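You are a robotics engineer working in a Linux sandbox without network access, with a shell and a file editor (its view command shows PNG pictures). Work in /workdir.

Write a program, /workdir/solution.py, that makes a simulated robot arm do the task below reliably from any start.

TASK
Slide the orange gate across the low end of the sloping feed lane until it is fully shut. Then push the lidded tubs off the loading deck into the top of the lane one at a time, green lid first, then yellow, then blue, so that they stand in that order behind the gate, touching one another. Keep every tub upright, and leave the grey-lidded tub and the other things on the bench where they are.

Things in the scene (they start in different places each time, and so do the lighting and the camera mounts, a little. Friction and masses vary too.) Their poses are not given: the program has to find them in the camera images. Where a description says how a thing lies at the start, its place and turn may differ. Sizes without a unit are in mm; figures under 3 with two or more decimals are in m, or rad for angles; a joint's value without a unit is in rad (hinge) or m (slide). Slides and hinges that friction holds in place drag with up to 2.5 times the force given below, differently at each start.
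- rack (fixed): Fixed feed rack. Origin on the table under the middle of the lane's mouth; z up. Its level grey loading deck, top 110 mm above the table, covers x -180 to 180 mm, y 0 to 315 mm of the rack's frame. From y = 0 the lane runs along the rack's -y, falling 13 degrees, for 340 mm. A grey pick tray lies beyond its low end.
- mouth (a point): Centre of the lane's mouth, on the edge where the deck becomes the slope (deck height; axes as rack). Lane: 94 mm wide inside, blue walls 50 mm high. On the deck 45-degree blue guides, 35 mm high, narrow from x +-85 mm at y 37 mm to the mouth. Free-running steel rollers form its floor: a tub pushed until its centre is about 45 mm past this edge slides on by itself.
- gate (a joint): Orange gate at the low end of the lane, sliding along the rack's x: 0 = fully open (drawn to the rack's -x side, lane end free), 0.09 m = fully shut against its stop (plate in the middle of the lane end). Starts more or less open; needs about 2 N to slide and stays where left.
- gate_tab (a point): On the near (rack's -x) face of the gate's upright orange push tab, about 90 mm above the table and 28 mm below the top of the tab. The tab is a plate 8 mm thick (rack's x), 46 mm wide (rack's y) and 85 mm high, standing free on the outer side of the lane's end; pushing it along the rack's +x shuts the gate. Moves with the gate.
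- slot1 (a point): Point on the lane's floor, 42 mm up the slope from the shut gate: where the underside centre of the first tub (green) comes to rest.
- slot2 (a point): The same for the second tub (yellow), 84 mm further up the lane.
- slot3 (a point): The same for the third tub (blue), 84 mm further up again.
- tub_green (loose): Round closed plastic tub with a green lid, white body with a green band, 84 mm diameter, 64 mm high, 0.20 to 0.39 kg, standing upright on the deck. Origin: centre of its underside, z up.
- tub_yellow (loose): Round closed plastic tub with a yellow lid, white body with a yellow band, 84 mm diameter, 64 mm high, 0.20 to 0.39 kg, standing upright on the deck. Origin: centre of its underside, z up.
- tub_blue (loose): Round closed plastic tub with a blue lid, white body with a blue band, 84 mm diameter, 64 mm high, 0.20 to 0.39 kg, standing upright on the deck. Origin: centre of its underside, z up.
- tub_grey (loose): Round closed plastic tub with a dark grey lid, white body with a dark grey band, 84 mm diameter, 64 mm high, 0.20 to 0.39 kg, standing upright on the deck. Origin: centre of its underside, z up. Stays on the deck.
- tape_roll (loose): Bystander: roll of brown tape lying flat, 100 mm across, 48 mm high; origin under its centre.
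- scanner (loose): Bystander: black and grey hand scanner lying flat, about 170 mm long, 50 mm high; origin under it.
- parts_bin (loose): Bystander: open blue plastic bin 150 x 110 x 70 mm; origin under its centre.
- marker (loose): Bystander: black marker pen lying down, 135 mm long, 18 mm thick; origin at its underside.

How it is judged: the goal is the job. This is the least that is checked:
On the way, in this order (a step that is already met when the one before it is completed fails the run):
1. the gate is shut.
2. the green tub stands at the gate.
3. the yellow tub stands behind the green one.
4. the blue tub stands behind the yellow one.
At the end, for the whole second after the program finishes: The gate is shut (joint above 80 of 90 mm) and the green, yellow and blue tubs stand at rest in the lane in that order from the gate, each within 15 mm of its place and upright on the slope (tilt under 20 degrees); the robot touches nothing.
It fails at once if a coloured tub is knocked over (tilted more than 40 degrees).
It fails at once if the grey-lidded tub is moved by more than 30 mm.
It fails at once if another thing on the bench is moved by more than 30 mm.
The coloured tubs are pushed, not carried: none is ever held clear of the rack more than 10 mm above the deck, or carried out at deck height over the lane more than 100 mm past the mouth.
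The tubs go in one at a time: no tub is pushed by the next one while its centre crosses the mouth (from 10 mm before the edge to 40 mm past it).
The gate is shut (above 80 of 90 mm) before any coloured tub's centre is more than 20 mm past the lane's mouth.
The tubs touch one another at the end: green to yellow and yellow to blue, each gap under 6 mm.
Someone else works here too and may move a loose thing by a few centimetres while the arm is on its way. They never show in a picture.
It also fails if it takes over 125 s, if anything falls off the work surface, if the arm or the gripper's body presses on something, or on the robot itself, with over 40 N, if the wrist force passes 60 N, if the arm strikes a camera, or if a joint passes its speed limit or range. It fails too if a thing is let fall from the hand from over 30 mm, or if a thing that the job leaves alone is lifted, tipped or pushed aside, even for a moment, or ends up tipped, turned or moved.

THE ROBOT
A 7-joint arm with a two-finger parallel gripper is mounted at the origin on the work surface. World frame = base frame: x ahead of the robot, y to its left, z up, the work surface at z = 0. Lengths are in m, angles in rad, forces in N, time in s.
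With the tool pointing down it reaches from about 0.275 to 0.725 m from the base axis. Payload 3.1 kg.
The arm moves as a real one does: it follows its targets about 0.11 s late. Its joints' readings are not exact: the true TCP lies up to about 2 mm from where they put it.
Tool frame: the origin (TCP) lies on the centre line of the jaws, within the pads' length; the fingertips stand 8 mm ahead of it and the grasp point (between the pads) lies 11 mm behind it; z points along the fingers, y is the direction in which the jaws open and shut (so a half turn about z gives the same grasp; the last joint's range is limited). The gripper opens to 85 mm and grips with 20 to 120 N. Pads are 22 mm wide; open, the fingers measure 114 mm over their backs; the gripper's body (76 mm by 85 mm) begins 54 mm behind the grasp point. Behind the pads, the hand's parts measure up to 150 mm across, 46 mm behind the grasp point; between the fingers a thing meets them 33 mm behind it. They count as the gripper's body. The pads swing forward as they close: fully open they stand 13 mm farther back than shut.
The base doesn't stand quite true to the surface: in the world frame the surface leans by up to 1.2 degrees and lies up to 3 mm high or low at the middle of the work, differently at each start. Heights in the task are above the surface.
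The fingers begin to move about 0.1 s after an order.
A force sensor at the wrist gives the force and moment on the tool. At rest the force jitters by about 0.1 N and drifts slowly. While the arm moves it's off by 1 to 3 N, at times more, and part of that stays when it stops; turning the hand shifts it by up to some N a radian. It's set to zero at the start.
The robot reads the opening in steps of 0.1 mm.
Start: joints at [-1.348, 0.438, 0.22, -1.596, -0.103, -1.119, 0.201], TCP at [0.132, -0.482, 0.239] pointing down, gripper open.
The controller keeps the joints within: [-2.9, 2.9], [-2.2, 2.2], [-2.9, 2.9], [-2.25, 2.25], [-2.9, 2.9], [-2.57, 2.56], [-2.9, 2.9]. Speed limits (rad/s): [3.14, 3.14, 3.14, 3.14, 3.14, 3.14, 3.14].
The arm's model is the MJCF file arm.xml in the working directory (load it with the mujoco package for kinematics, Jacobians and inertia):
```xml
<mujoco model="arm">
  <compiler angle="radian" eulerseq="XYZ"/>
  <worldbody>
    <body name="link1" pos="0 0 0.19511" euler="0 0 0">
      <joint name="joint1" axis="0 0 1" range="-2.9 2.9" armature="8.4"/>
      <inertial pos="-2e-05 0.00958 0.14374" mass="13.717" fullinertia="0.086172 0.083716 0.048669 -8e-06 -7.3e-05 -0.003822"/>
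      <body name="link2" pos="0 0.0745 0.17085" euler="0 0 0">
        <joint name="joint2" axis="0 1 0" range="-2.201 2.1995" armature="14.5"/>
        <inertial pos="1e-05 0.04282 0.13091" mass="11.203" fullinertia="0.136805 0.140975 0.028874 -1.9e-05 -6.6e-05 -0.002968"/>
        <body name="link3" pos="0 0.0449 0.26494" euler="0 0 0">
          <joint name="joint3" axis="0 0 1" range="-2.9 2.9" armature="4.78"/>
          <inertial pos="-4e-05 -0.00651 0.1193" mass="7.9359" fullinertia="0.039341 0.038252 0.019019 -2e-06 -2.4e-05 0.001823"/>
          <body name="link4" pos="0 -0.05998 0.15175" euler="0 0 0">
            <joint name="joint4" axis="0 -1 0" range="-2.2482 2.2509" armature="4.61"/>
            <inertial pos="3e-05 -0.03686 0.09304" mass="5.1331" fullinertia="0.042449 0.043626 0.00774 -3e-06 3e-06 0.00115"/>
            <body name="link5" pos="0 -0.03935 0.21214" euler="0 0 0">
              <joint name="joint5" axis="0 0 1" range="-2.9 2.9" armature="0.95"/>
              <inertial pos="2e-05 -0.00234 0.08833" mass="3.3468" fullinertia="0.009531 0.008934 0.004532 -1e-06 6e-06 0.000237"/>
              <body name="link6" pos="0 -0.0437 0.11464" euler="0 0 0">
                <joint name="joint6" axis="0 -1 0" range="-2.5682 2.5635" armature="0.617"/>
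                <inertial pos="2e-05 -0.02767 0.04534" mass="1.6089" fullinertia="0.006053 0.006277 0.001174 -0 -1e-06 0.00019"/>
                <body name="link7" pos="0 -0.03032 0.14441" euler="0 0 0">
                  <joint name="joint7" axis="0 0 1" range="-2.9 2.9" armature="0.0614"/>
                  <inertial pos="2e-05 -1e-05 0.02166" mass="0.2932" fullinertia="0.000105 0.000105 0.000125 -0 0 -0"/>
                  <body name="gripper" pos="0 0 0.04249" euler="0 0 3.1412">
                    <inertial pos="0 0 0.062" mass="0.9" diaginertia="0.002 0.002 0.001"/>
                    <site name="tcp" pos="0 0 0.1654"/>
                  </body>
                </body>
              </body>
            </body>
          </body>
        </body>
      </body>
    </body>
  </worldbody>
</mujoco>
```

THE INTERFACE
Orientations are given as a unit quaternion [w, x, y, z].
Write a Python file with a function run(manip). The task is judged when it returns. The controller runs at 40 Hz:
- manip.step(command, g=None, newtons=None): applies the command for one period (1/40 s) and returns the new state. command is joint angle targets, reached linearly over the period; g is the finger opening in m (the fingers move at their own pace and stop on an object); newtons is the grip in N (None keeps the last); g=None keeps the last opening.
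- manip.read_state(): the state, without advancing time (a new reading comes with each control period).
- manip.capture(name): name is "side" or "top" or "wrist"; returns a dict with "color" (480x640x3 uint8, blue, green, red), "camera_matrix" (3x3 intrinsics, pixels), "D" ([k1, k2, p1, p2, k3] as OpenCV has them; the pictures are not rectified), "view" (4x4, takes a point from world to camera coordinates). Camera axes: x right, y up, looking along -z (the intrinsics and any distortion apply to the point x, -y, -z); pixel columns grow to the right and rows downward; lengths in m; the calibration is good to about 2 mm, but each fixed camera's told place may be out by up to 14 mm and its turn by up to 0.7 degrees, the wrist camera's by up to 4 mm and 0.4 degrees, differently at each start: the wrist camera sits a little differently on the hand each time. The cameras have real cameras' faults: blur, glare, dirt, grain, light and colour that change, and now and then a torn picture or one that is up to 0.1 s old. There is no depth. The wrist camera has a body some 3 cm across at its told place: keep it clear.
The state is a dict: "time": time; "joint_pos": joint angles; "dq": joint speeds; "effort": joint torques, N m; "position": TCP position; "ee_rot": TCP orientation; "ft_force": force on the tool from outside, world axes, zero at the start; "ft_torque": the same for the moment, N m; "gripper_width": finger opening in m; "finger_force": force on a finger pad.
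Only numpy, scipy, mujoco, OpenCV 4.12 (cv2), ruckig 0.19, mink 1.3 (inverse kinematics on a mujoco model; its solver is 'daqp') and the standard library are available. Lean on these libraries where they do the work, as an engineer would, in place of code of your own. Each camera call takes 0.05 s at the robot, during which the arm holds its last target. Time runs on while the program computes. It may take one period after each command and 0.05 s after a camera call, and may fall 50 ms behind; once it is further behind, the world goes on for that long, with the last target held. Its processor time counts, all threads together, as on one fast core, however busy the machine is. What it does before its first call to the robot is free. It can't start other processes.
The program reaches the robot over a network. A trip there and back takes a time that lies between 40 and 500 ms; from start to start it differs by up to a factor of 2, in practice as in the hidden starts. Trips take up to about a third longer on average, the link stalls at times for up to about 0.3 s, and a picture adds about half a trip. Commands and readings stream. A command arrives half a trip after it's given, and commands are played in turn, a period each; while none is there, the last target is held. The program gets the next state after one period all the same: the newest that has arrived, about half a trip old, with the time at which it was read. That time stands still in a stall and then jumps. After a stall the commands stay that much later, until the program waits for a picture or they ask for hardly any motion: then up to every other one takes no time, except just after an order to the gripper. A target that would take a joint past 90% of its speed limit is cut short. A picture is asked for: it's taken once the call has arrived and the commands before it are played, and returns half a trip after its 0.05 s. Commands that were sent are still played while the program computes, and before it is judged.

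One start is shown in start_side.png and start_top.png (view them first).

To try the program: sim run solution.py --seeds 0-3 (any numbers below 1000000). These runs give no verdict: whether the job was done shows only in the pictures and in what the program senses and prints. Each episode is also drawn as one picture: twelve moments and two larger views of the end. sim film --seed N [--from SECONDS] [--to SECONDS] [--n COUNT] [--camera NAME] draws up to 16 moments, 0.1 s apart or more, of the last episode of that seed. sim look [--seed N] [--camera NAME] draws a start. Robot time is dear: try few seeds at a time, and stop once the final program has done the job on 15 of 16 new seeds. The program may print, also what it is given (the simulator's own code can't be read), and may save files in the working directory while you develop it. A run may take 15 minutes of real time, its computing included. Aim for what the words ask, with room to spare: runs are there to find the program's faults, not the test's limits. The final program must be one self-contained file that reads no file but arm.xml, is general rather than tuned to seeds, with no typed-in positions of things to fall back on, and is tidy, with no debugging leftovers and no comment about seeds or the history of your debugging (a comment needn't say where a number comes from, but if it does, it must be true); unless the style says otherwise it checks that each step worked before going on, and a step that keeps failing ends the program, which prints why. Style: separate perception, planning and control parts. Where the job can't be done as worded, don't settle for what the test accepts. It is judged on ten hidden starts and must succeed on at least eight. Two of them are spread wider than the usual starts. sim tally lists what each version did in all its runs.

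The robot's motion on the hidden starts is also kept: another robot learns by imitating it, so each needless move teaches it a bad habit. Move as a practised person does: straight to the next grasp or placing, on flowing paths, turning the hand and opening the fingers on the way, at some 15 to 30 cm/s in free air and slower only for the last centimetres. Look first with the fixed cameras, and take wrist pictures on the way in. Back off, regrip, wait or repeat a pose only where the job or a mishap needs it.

View /workdir/start_side.png

View /workdir/start_top.png

```bash
cd /workdir; ls -la; sim --help; sim run --help; sim look --help; sim film --help; nproc; python --version
```

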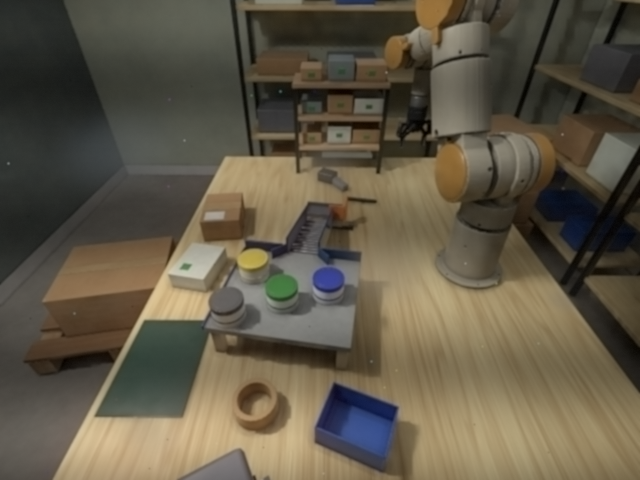

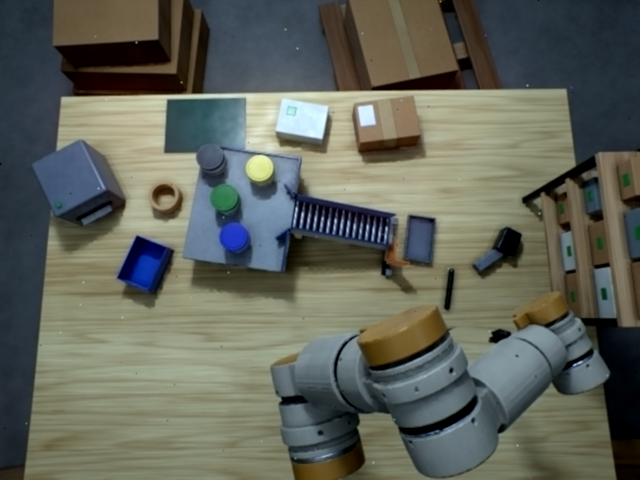

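```text
total 676
drwxr-xr-x  3 agent agent   4096 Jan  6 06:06 .
drwxr-xr-x 23 root  root    4096 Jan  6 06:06 ..
-rw-r--r--  1 agent agent   2438 Jan  1  1970 arm.xml
drwxr-xr-x  2 agent agent   4096 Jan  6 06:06 pics
-rw-r--r--  1 agent agent 313672 Jan  1  1970 start_side.png
-rw-r--r--  1 agent agent 360401 Jan  1  1970 start_top.png
usage: sim [-h] {run,look,film,tally} ...

positional arguments:
  {run,look,film,tally}

options:
  -h, --help            show this help message and exit
usage: sim run [-h] [--seeds SEEDS] [--film] program

positional arguments:
  program

options:
  -h, --help     show this help message and exit
  --seeds SEEDS
  --film
usage: sim look [-h] [--seed SEED] [--camera CAMERA]

options:
  -h, --help       show this help message and exit
  --seed SEED
  --camera CAMERA
usage: sim film [-h] [--seed SEED] [--from START] [--to STOP] [--n N]
                [--camera CAMERA]

options:
  -h, --help       show this help message and exit
  --seed SEED
  --from START
  --to STOP
  --n N
  --camera CAMERA
4
Python 3.13.15
```

```bash
cd /workdir; mkdir -p data; cat > cap.py <<'E'
import pickle, time, os, glob
def run(manip):
    d={'state':manip.read_state()}
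    for n in ['top','side','wrist','top','side']:
        t=manip.read_state()['time']
        d.setdefault(n,[]).append(manip.capture(n))
        print(n,t,manip.read_state()['time'])
    k=len(glob.glob('/workdir/data/s*.pkl'))
    import numpy as np
    np.set_printoptions(precision=4,suppress=True)
    for n in ['top','side','wrist']:
        print(n,{a:b for a,b in d[n][0].items() if a!='color'}, np.linalg.inv(d[n][0]['view']))
    print(d['state'])
    pickle.dump(d,open('/workdir/data/s%d_%d.pkl'%(k,os.getpid()),'wb'))
E
time sim run cap.py --seeds 0-1; ls data pics; sim look --seed 2; sim look --seed 2 --camera top
```

```text
seed 0: ran (4.19 s)
  peaks (forces smoothed over 0.04 s; joint_speed as a share of its limit): {'wrist_N': 0.42, 'joint_speed': 0.0}
  printed:
    top 0.0 0.3833
    side 0.3833 0.9917
    wrist 0.9917 1.5333
    top 1.5333 2.0667
    side 2.0667 2.725
    top {'camera_matrix': array([[439.52,   0.  , 319.5 ],
           [  0.  , 439.52, 239.5 ],
           [  0.  ,   0.  ,   1.  ]]), 'D': array([-0.05,  0.06,  0.  ,  0.  ,  0.  ]), 'view': array([[-0.013 , -0.9999, -0.0106, -0.0178],
           [ 0.9842, -0.0147,  0.1765, -0.5035],
           [-0.1767, -0.0081,  0.9842, -1.3741],
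           [ 0.    ,  0.    ,  0.    ,  1.    ]])} [[-0.013   0.9842 -0.1767  0.2526]
     [-0.9999 -0.0147 -0.0081 -0.0363]
     [-0.0106  0.1765  0.9842  1.4411]
     [ 0.      0.      0.      1.    ]]
    side {'camera_matrix': array([[349.6933,   0.    , 320.8467],
           [  0.    , 349.48  , 244.4067],
           [  0.    ,   0.    ,   1.    ]]), 'D': array([0., 0., 0., 0., 0.]), 'view': array([[-0.9997, -0.0084,  0.0229,  0.4892],
           [ 0.0232, -0.6131,  0.7897, -0.0911],
           [ 0.0074,  0.79  ,  0.6131, -1.1812],
           [ 0.    ,  0.    ,  0.    ,  1.    ]])} [[-0.9997  0.0232  0.0074  0.4998]
     [-0.0084 -0.6131  0.79    0.8813]
     [ 0.0229  0.7897  0.6131  0.7849]
     [ 0.      0.      0.      1.    ]]
    wrist {'camera_matrix': array([[392.96,   0.  , 312.03],
           [  0.  , 391.87, 242.01],
           [  0.  ,   0.  ,   1.  ]]), 'D': array([-0.0515,  0.0546, -0.0006,  0.0004, -0.0178]), 'view': array([[-0.9643, -0.2647, -0.0006,  0.0157],
           [ 0.2523, -0.9188, -0.3034, -0.4346],
           [ 0.0798, -0.2927,  0.9529, -0.524 ],
           [ 0.    ,  0.    ,  0.    ,  1.    ]])} [[-0.9643  0.2523  0.0798  0.1666]
     [-0.2647 -0.9188 -0.2927 -0.5485]
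     [-0.0006 -0.3034  0.9529  0.3675]
     [ 0.      0.      0.      1.    ]]
    {'time': 0.0, 'joint_pos': array([-1.3475,  0.4451,  0.2206, -1.6017, -0.1017, -1.1194,  0.2013]), 'dq': array([-0.0119, -0.0048, -0.0112,  0.002 , -0.0015,  0.0045,  0.0005]), 'effort': array([ -0.8152, -61.744 ,  -3.254 ,  20.8942,  -1.8596,  -0.0157,
             0.0377]), 'position': array([ 0.1314, -0.4784,  0.2338]), 'ee_rot': array([-0.0044,  0.7951, -0.6064, -0.0051]), 'ft_force': array([0., 0., 0.]), 'ft_torque': array([-0.0014, -0.0009, -0.0021]), 'finger_force': 0.0, 'gripper_width': 0.085377}
seed 1: ran (2.95 s)
  peaks (forces smoothed over 0.04 s; joint_speed as a share of its limit): {'wrist_N': 0.41, 'joint_speed': 0.0}
  printed:
    top 0.0 0.225
    side 0.225 0.5417
    wrist 0.5417 0.9
    top 0.9 1.225
    side 1.225 1.5667
    top {'camera_matrix': array([[439.52,   0.  , 319.5 ],
           [  0.  , 439.52, 239.5 ],
           [  0.  ,   0.  ,   1.  ]]), 'D': array([-0.05,  0.06,  0.  ,  0.  ,  0.  ]), 'view': array([[-0.0197, -0.9998, -0.009 ,  0.0129],
           [ 0.9856, -0.021 ,  0.168 , -0.4902],
           [-0.1682, -0.0055,  0.9857, -1.3946],
           [ 0.    ,  0.    ,  0.    ,  1.    ]])} [[-0.0197  0.9856 -0.1682  0.2488]
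     [-0.9998 -0.021  -0.0055 -0.0051]
     [-0.009   0.168   0.9857  1.4572]
     [ 0.      0.      0.      1.    ]]
    side {'camera_matrix': array([[349.6933,   0.    , 320.8467],
           [  0.    , 349.48  , 244.4067],
           [  0.    ,   0.    ,   1.    ]]), 'D': array([0., 0., 0., 0., 0.]), 'view': array([[-0.9997,  0.025 ,  0.0022,  0.4879],
           [-0.0134, -0.6058,  0.7955, -0.0706],
           [ 0.0213,  0.7952,  0.606 , -1.2064],
           [ 0.    ,  0.    ,  0.    ,  1.    ]])} [[-0.9997 -0.0134  0.0213  0.5124]
     [ 0.025  -0.6058  0.7952  0.9044]
     [ 0.0022  0.7955  0.606   0.7861]
     [ 0.      0.      0.      1.    ]]
    wrist {'camera_matrix': array([[392.96,   0.  , 312.03],
           [  0.  , 391.87, 242.01],
           [  0.  ,   0.  ,   1.  ]]), 'D': array([-0.0515,  0.0546, -0.0006,  0.0004, -0.0178]), 'view': array([[-0.9644, -0.2644, -0.0005,  0.0157],
           [ 0.252 , -0.9189, -0.3034, -0.4346],
           [ 0.0798, -0.2928,  0.9529, -0.524 ],
           [ 0.    ,  0.    ,  0.    ,  1.    ]])} [[-0.9644  0.252   0.0798  0.1665]
     [-0.2644 -0.9189 -0.2928 -0.5486]
     [-0.0005 -0.3034  0.9529  0.3675]
     [ 0.      0.      0.      1.    ]]
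    {'time': 0.0, 'joint_pos': array([-1.3478,  0.4452,  0.2205, -1.6017, -0.1017, -1.1194,  0.2013]), 'dq': array([-0.0117, -0.0032, -0.0051,  0.0053, -0.0014,  0.0021,  0.0014]), 'effort': array([  0.7267, -62.2632,  -2.7937,  20.856 ,  -1.7603,  -0.1001,
             0.0371]), 'position': array([ 0.1312, -0.4784,  0.2338]), 'ee_rot': array([-0.0044,  0.7951, -0.6065, -0.0051]), 'ft_force': array([0., 0., 0.]), 'ft_torque': array([ 0.0021, -0.0048,  0.0014]), 'finger_force': 0.0, 'gripper_width': 0.085377}
2 run
data:
s0_902.pkl
s1_901.pkl

pics:
picture: /workdir/pics/look_1.png
picture: /workdir/pics/look_2.png

real	0m17.311s
user	0m0.064s
sys	0m0.008s
```

```bash
cd /workdir; cat > v.py <<'E'
import pickle,glob,cv2,numpy as np
fs=sorted(glob.glob('data/s*.pkl'))
rows=[]
for f in fs[:2]:
    d=pickle.load(open(f,'rb'))
    rows.append(np.hstack([d[n][0]['color'] for n in ['top','side','wrist']]))
cv2.imwrite('pics/a.png',np.vstack(rows))
d=pickle.load(open(fs[0],'rb'))
cv2.imwrite('pics/b.png',cv2.resize(d['top'][0]['color'][110:330,160:460],None,fx=5,fy=5,interpolation=cv2.INTER_CUBIC))
cv2.imwrite('pics/c.png',cv2.resize(d['side'][0]['color'][160:400,180:420],None,fx=5,fy=5,interpolation=cv2.INTER_CUBIC))
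E
python v.py; ls pics
```

View /workdir/pics/a.png

View /workdir/pics/b.png

View /workdir/pics/c.png

View /workdir/pics/look_2.png

```text
a.png
b.png
c.png
look_1.png
look_2.png
```

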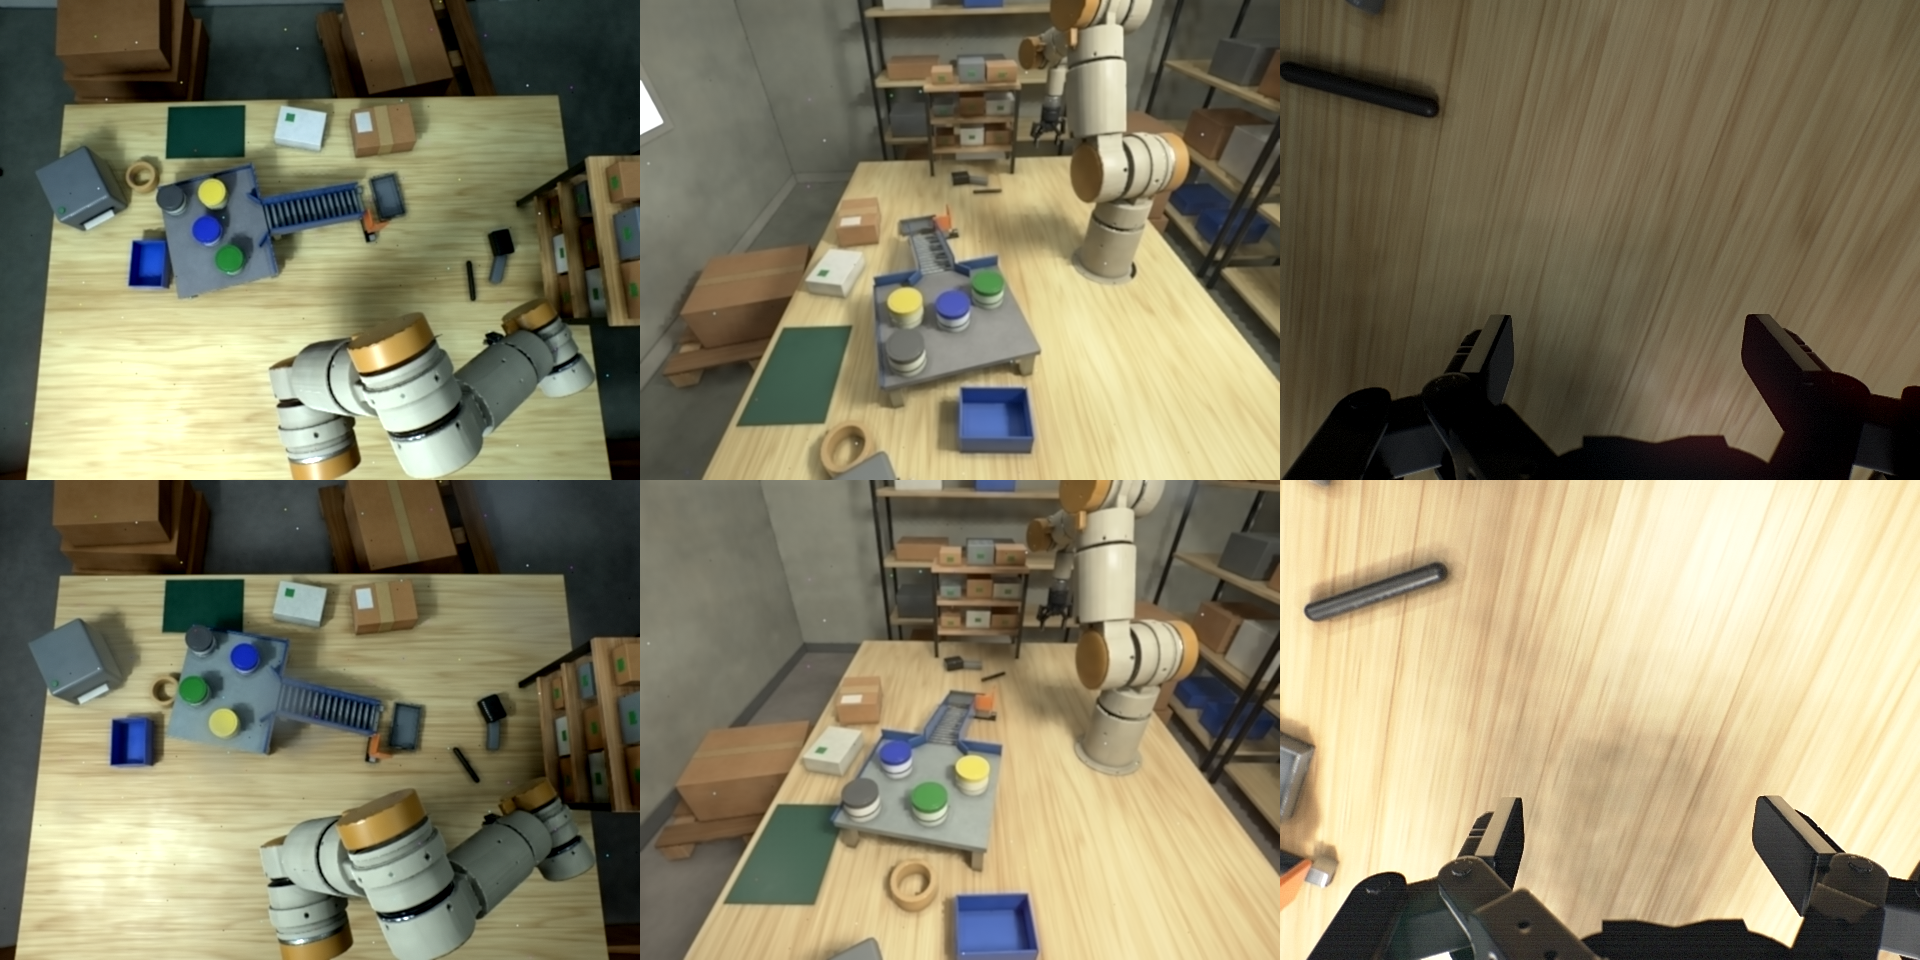

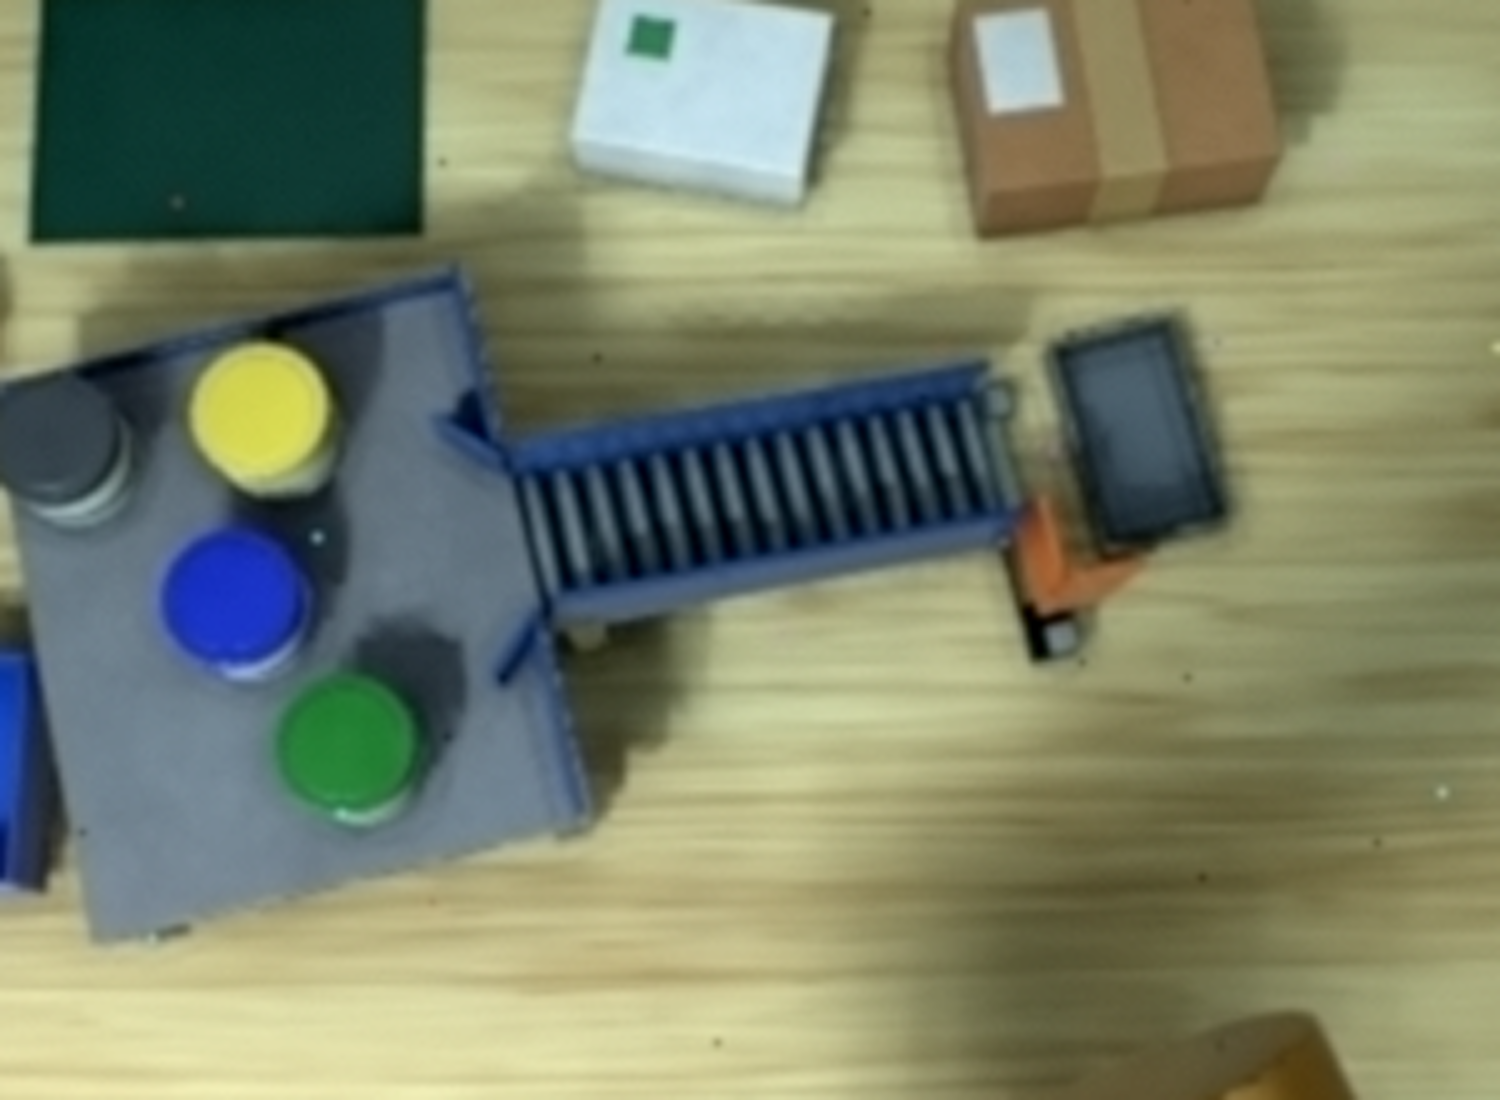

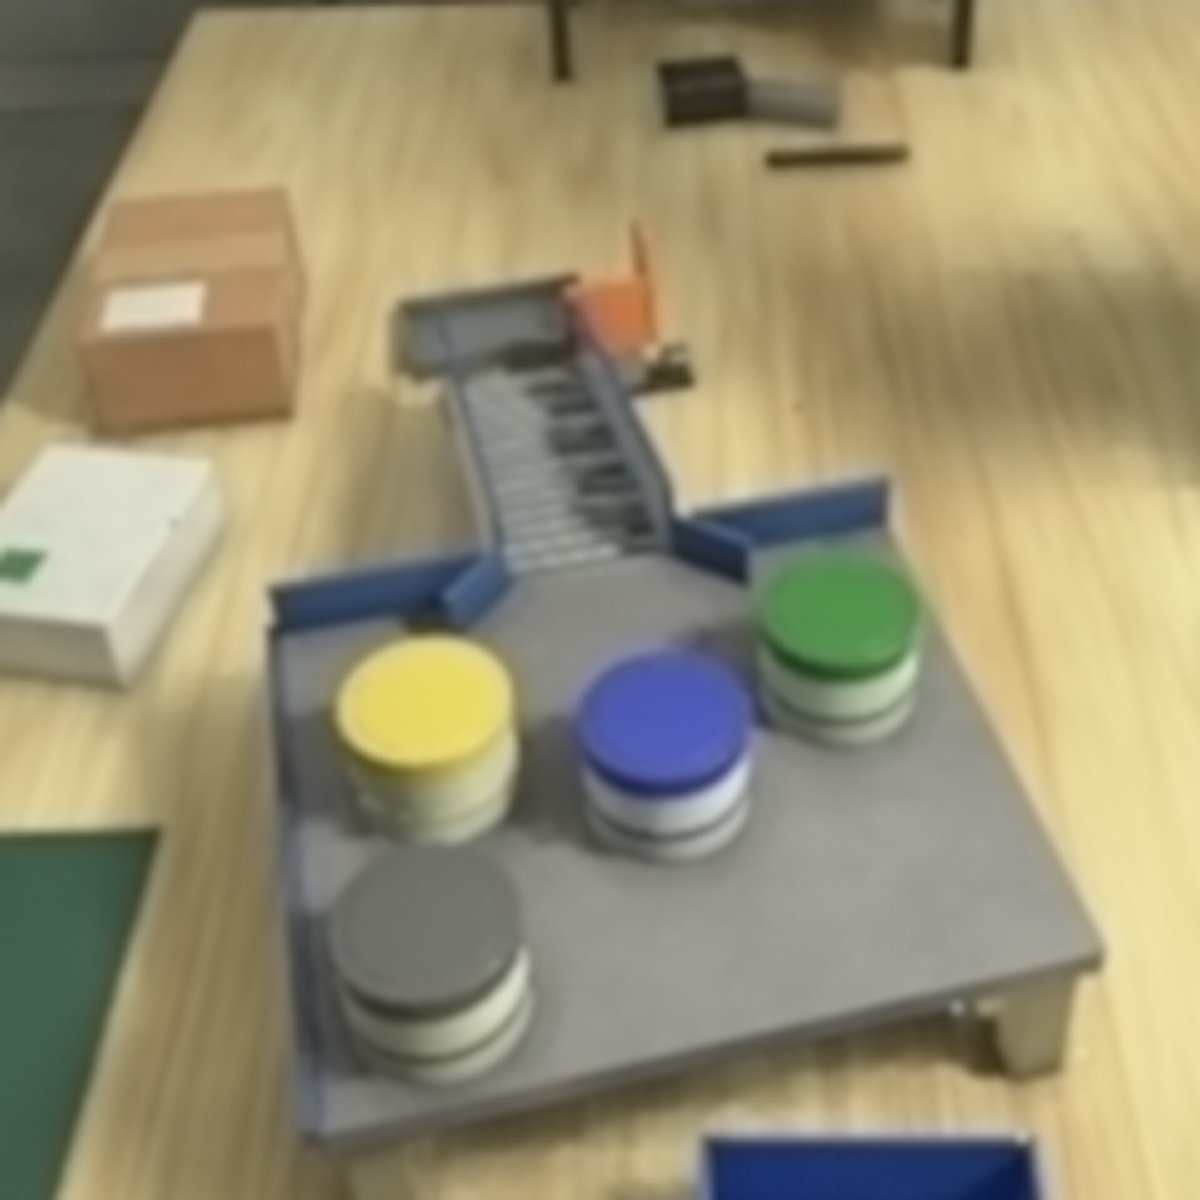

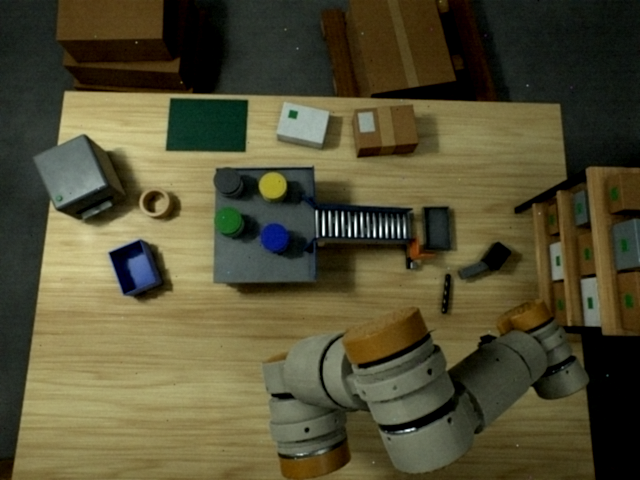

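```bash
cd /workdir; mkdir -p looks; for s in $(seq 3 26); do p=$(sim look --seed $s --camera top | awk '/picture/{print $2}'); cp $p looks/top_$s.png; rm $p; done; python - <<'E'
import cv2,numpy as np
ims=[cv2.resize(cv2.imread(f'looks/top_{s}.png')[110:330,130:470],None,fx=1.4,fy=1.4) for s in range(3,27)]
cv2.imwrite('pics/a.png',np.vstack([np.hstack(ims[i:i+4]) for i in range(0,24,4)]))
E
sim tally
```

View /workdir/pics/a.png

```text
version 1, cap.py: 2 runs, on seeds 0-1; peak wrist force 0 N, highest fall 0 mm, largest shift of a thing to be left alone 0 mm
The program as it stands hasn't run.
```

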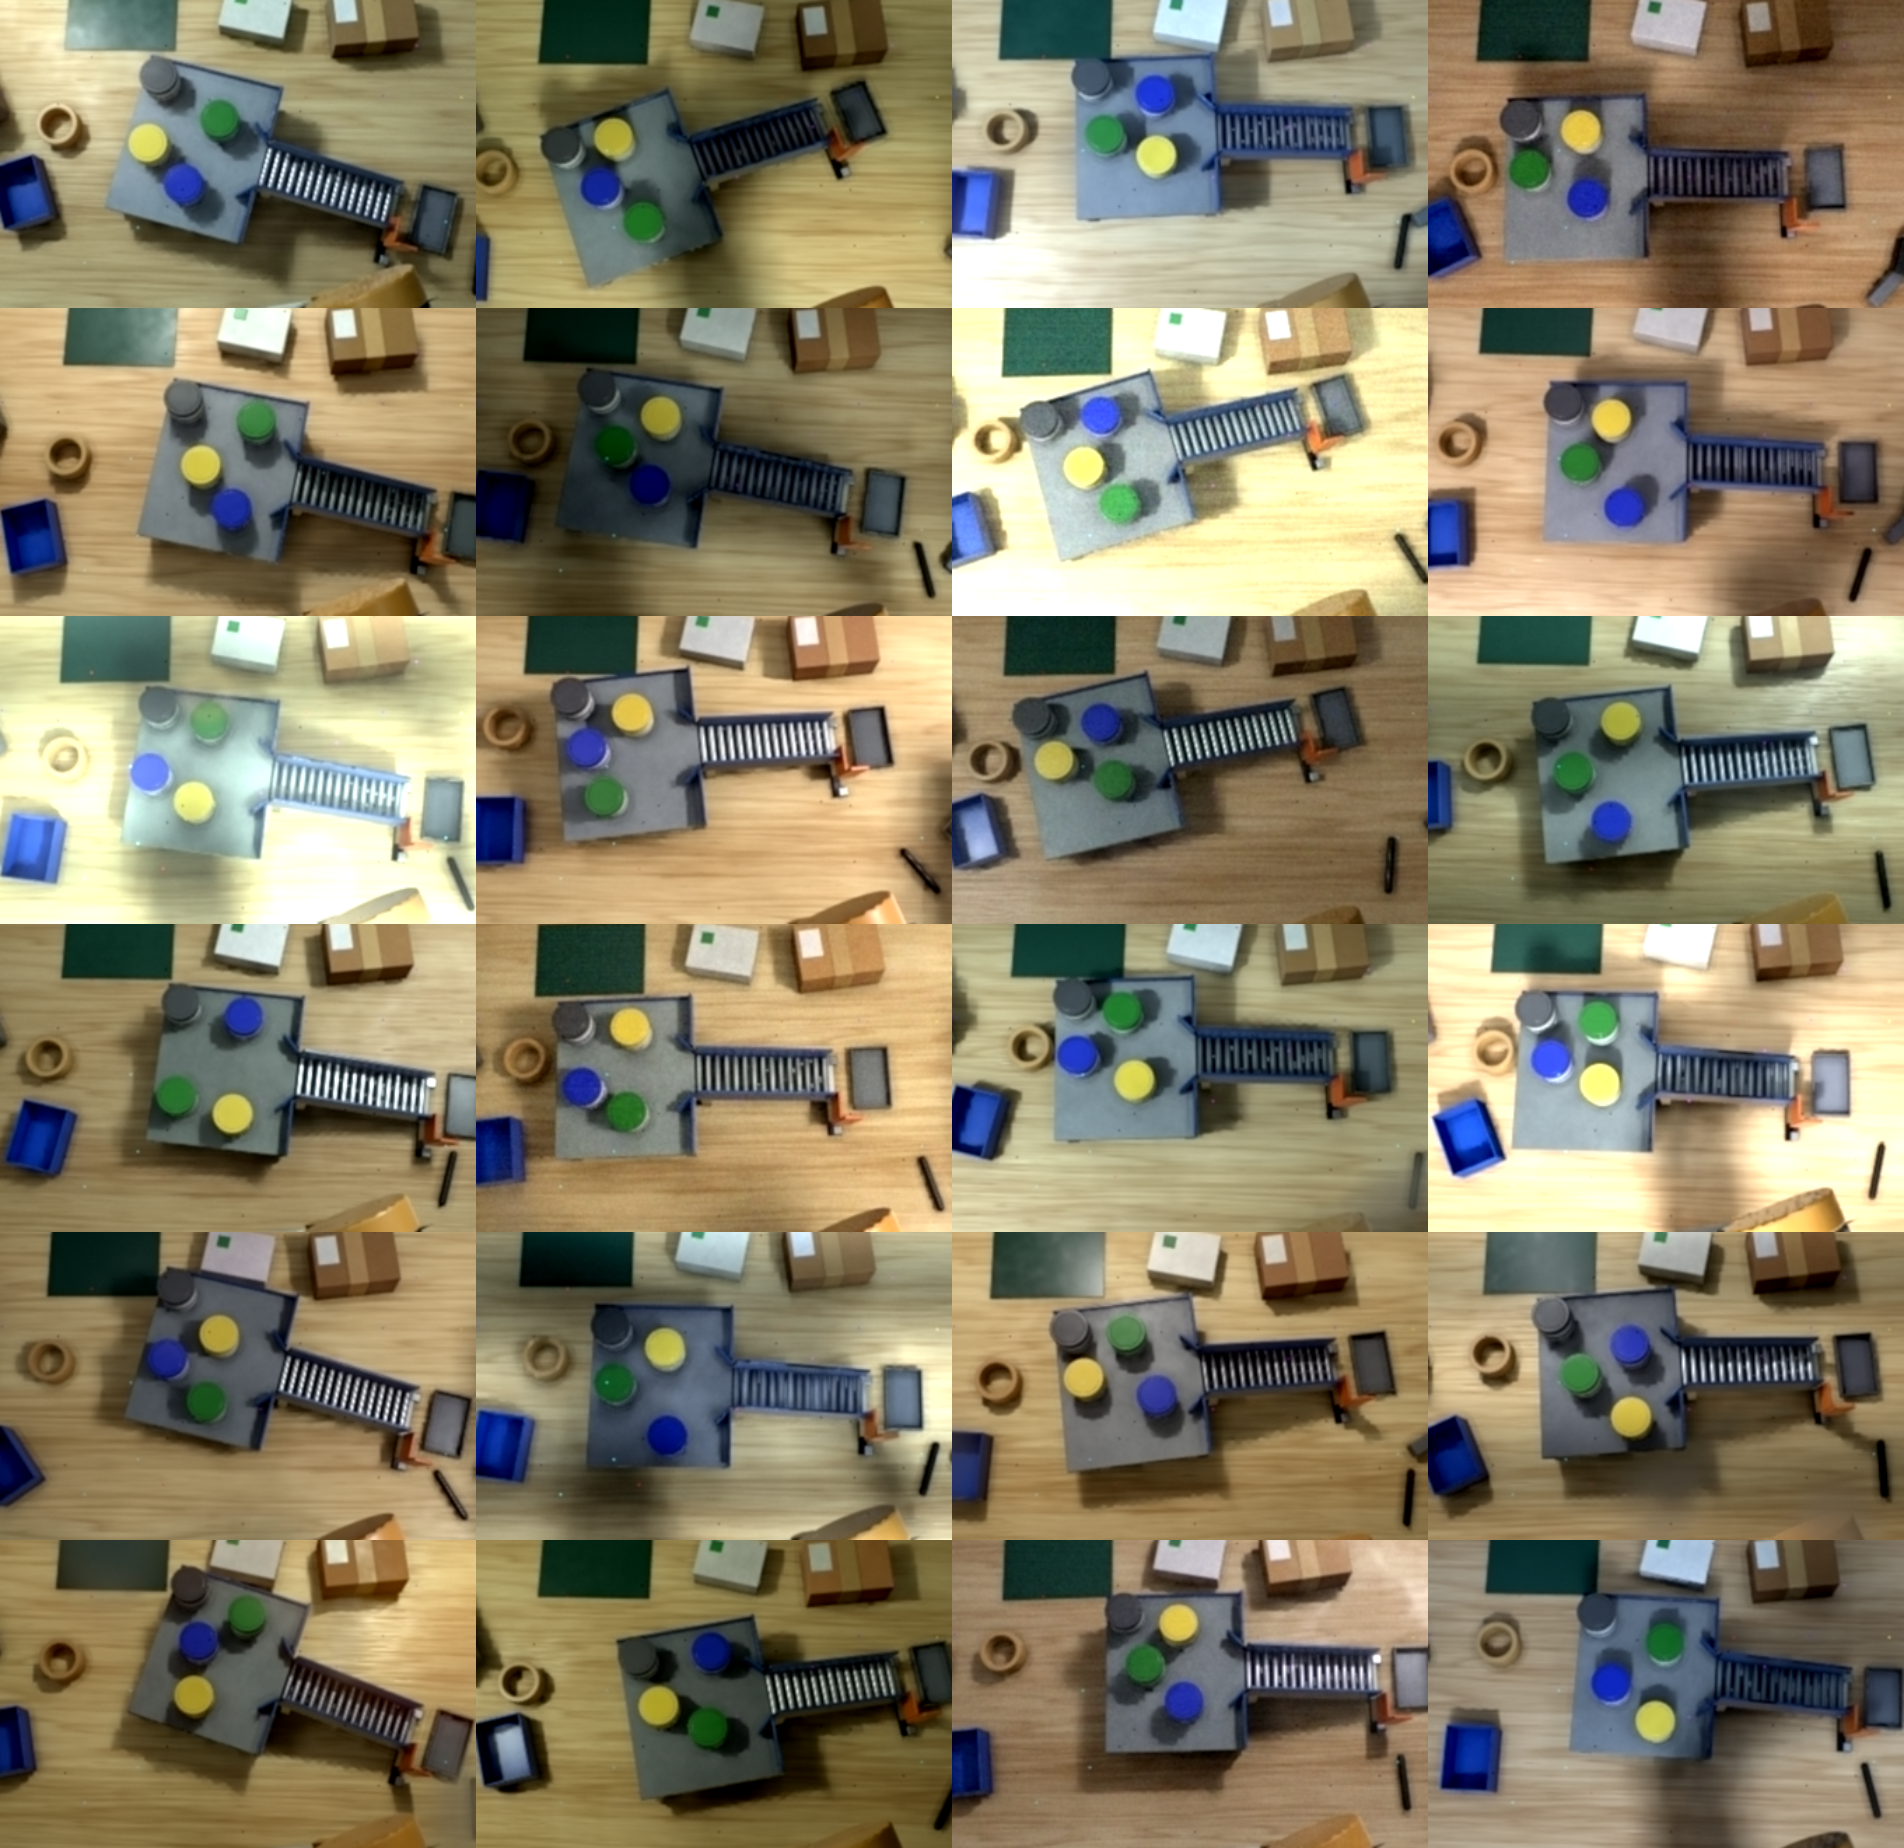

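```bash
cd /workdir; cat > survey.py <<'E'
import pickle, numpy as np, mujoco, mink, cv2
from scipy.spatial.transform import Rotation as Rot
from scipy.ndimage import convolve1d
m=mujoco.MjModel.from_xml_path('arm.xml')
cfg=mink.Configuration(m)
task=mink.FrameTask('tcp','site',position_cost=1.0,orientation_cost=0.1,lm_damping=1e-3)
post=mink.PostureTask(m,cost=np.array([0,0,0.01,0,0.003,0,0])+1e-4)
lim=[mink.ConfigurationLimit(m)]
def R(yaw): return Rot.from_euler('z',yaw).as_matrix()@np.diag([1,-1,-1.])
def ik(p,n=3):
    task.set_target(mink.SE3.from_rotation_and_translation(mink.SO3.from_matrix(R(p[3])),p[:3]))
    for _ in range(n):
        cfg.integrate_inplace(mink.solve_ik(cfg,[task,post],1.0,'daqp',damping=1e-4,limits=lim),1.0)
    return cfg.q.copy()
def run(manip):
    s=manip.read_state(); top=manip.capture('top'); side=manip.capture('side')
    q0=np.array([-1.348, 0.438, 0.22, -1.596, -0.103, -1.119, 0.201])
    cfg.update(q0); post.set_target(q0)
    K=top['camera_matrix'];T=np.linalg.inv(top['view'])
    def back(u,v,z):
        x,y=cv2.undistortPoints(np.array([[[u,v]]],float),K,top['D'])[0,0]
        d=T[:3,:3]@[x,-y,-1]; return T[:3,3]+d*(z-T[2,3])/d[2]
    M=back(266,218,0.11); E=back(360,203,0.035); yaw=np.arctan2(*(M-E)[1::-1])-np.pi/2
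    print(M,E,yaw)
    W=lambda x,y,z,a:np.r_[M[:2]+Rot.from_euler('z',yaw).as_matrix()[:2,:2]@[x,y],z,yaw+a]
    cur=np.array([0.132,-0.482,0.239,-1.303]); log=[];pics=[]
    for p,g in [(W(-.17,-.36,.2,0),0),(W(-.1,-.40,.17,np.pi/2),0),(W(-.03,-.30,.2,-0.9),0.0),(W(-.05,-.2,.27,np.pi/2),.04),(W(0,-.03,.24,np.pi/2),.04),(W(0,.08,.30,np.pi/2),.04),(W(0.05,.08,.22,np.pi/4),.04),(W(0.0,.15,.23,np.pi/2),.04),(W(-.05,.1,.24,np.pi*.8),.04)]:
        n=int(max(np.linalg.norm((p-cur)[:3])/.2,abs(p-cur)[3]/1.2)*40)+1
        P=np.vstack([[cur]*10,np.linspace(cur,p,n),[p]*18]);k=np.hanning(19);P=convolve1d(P,k/k.sum(),axis=0,mode='nearest')
        for x in P:
            q=ik(x); s=manip.step(q,g=g); log.append((x,q,s))
        pics.append((manip.capture('wrist'),manip.read_state(),manip.capture('top'),manip.capture('side'),manip.read_state(),q)); cur=p
        print(p.round(3),(pics[-1][4]['position']-p[:3]).round(4),q.round(2))
    pickle.dump((top,side,pics,log),open('/workdir/data/survey0.pkl','wb'))
E
python - <<'E'
from survey import *
import time
q0=np.array([-1.348, 0.438, 0.22, -1.596, -0.103, -1.119, 0.201])
cfg.update(q0); post.set_target(q0)
for p in [(.132,-.482,.239,-1.303),(.4,-.3,.1,0),(.55,0,.14,1.57),(.55,.3,.14,1.57),(.65,.25,.14,.8),(.68,.25,.14,.8),(.7,.28,.14,.8),(.72,.3,.14,.8),(.6,.3,.25,1.57),(.6,.3,.3,1.57)]:
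    t=time.time();q=ik(np.array(p),60);T=cfg.get_transform_frame_to_world('tcp','site')
    print(p,np.hypot(*p[:2]).round(3),q.round(2),(T.translation()-p[:3]).round(4),T.rotation().as_matrix()[:,2].round(3),(time.time()-t)/60)
E
sim run survey.py --seeds 0
```

```text
(0.132, -0.482, 0.239, -1.303) 0.5 [-1.35  0.44  0.22 -1.6  -0.1  -1.12  0.2 ] [-0. -0.  0.] [ 0.  0. -1.] 0.000379025936126709
(0.4, -0.3, 0.1, 0) 0.5 [-0.68  0.63  0.21 -1.77 -0.18 -0.76 -0.38] [-0.  0.  0.] [ 0.  0. -1.] 0.00036299626032511393
(0.55, 0, 0.14, 1.57) 0.55 [-0.04  0.66  0.22 -1.54 -0.16 -0.95 -1.34] [-0.  0.  0.] [-0.  0. -1.] 0.00040711164474487304
(0.55, 0.3, 0.14, 1.57) 0.626 [ 0.48  0.83  0.21 -1.2  -0.17 -1.13 -0.87] [-0. -0.  0.] [-0.  0. -1.] 0.0003635088602701823
(0.65, 0.25, 0.14, 0.8) 0.696 [ 0.37  1.04  0.21 -0.76 -0.19 -1.36 -0.28] [-0. -0.  0.] [-0.  0. -1.] 0.0003330389658610026
(0.68, 0.25, 0.14, 0.8) 0.724 [ 0.38  1.17  0.21 -0.45 -0.2  -1.52 -0.33] [-0. -0. -0.] [-0.  0. -1.] 0.0003048062324523926
(0.7, 0.28, 0.14, 0.8) 0.754 [ 0.41  1.27  0.41 -0.2  -0.4  -1.65 -0.31] [-0.001  -0.0004 -0.0002] [ 0.036  0.014 -0.999] 0.00039493640263875326
(0.72, 0.3, 0.14, 0.8) 0.78 [ 0.31  1.14  0.55 -0.54 -0.49 -1.49 -0.18] [-0.0251 -0.0166 -0.0112] [ 0.033  0.027 -0.999] 0.000295559565226237
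(0.6, 0.3, 0.25, 1.57) 0.671 [ 0.47  0.89  0.22 -0.72 -0.17 -1.54 -0.96] [-0. -0. -0.] [-0.  0. -1.] 0.00034597317377726234
(0.6, 0.3, 0.3, 1.57) 0.671 [ 0.49  0.91  0.22 -0.53 -0.17 -1.71 -0.97] [-0. -0. -0.] [-0.  0. -1.] 0.000358128547668457
seed 0: ran (35.9 s, 0.07 s of it while the program computed)
  peaks (forces smoothed over 0.04 s; joint_speed as a share of its limit): {'wrist_N': 2.26, 'joint_speed': 0.41}
  printed:
    [0.56195162 0.14020805 0.11      ] [ 0.62531365 -0.15991304  0.035     ] 0.20806612302812155
    [ 0.47  -0.247  0.2    0.208] [-0.0001 -0.0002  0.    ] [-0.52  0.55  0.22 -1.54 -0.13 -1.07 -0.48]
    [ 0.547 -0.272  0.17   1.779] [ 0.0001 -0.0001  0.0001] [-0.49  0.76  0.22 -1.24 -0.16 -1.16 -2.04]
    [ 0.595 -0.16   0.2   -0.692] [-0.  0.  0.] [-0.29  0.74  0.22 -1.17 -0.15 -1.24  0.62]
    [ 0.554 -0.066  0.27   1.779] [0.     0.0001 0.    ] [-0.15  0.55  0.22 -1.31 -0.12 -1.3  -1.71]
    [0.568 0.111 0.24  1.779] [ 0.0001  0.0004 -0.    ] [ 0.16  0.62  0.22 -1.28 -0.13 -1.26 -1.4 ]
    [0.545 0.218 0.3   1.779] [-0.      0.0005  0.0001] [ 0.36  0.61  0.22 -1.11 -0.13 -1.44 -1.22]
    [0.594 0.229 0.22  0.993] [0.0001 0.0001 0.    ] [ 0.35  0.79  0.22 -1.02 -0.16 -1.35 -0.45]
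    [0.531 0.287 0.23  1.779] [0.0001 0.     0.0003] [ 0.47  0.69  0.22 -1.18 -0.14 -1.29 -1.1 ]
    [0.492 0.228 0.24  2.721] [-0.0001  0.     -0.0001] [ 0.39  0.53  0.22 -1.43 -0.12 -1.19 -2.09]
seed 0 drawn, picture: /workdir/pics/film_3_0.png
1 run
```

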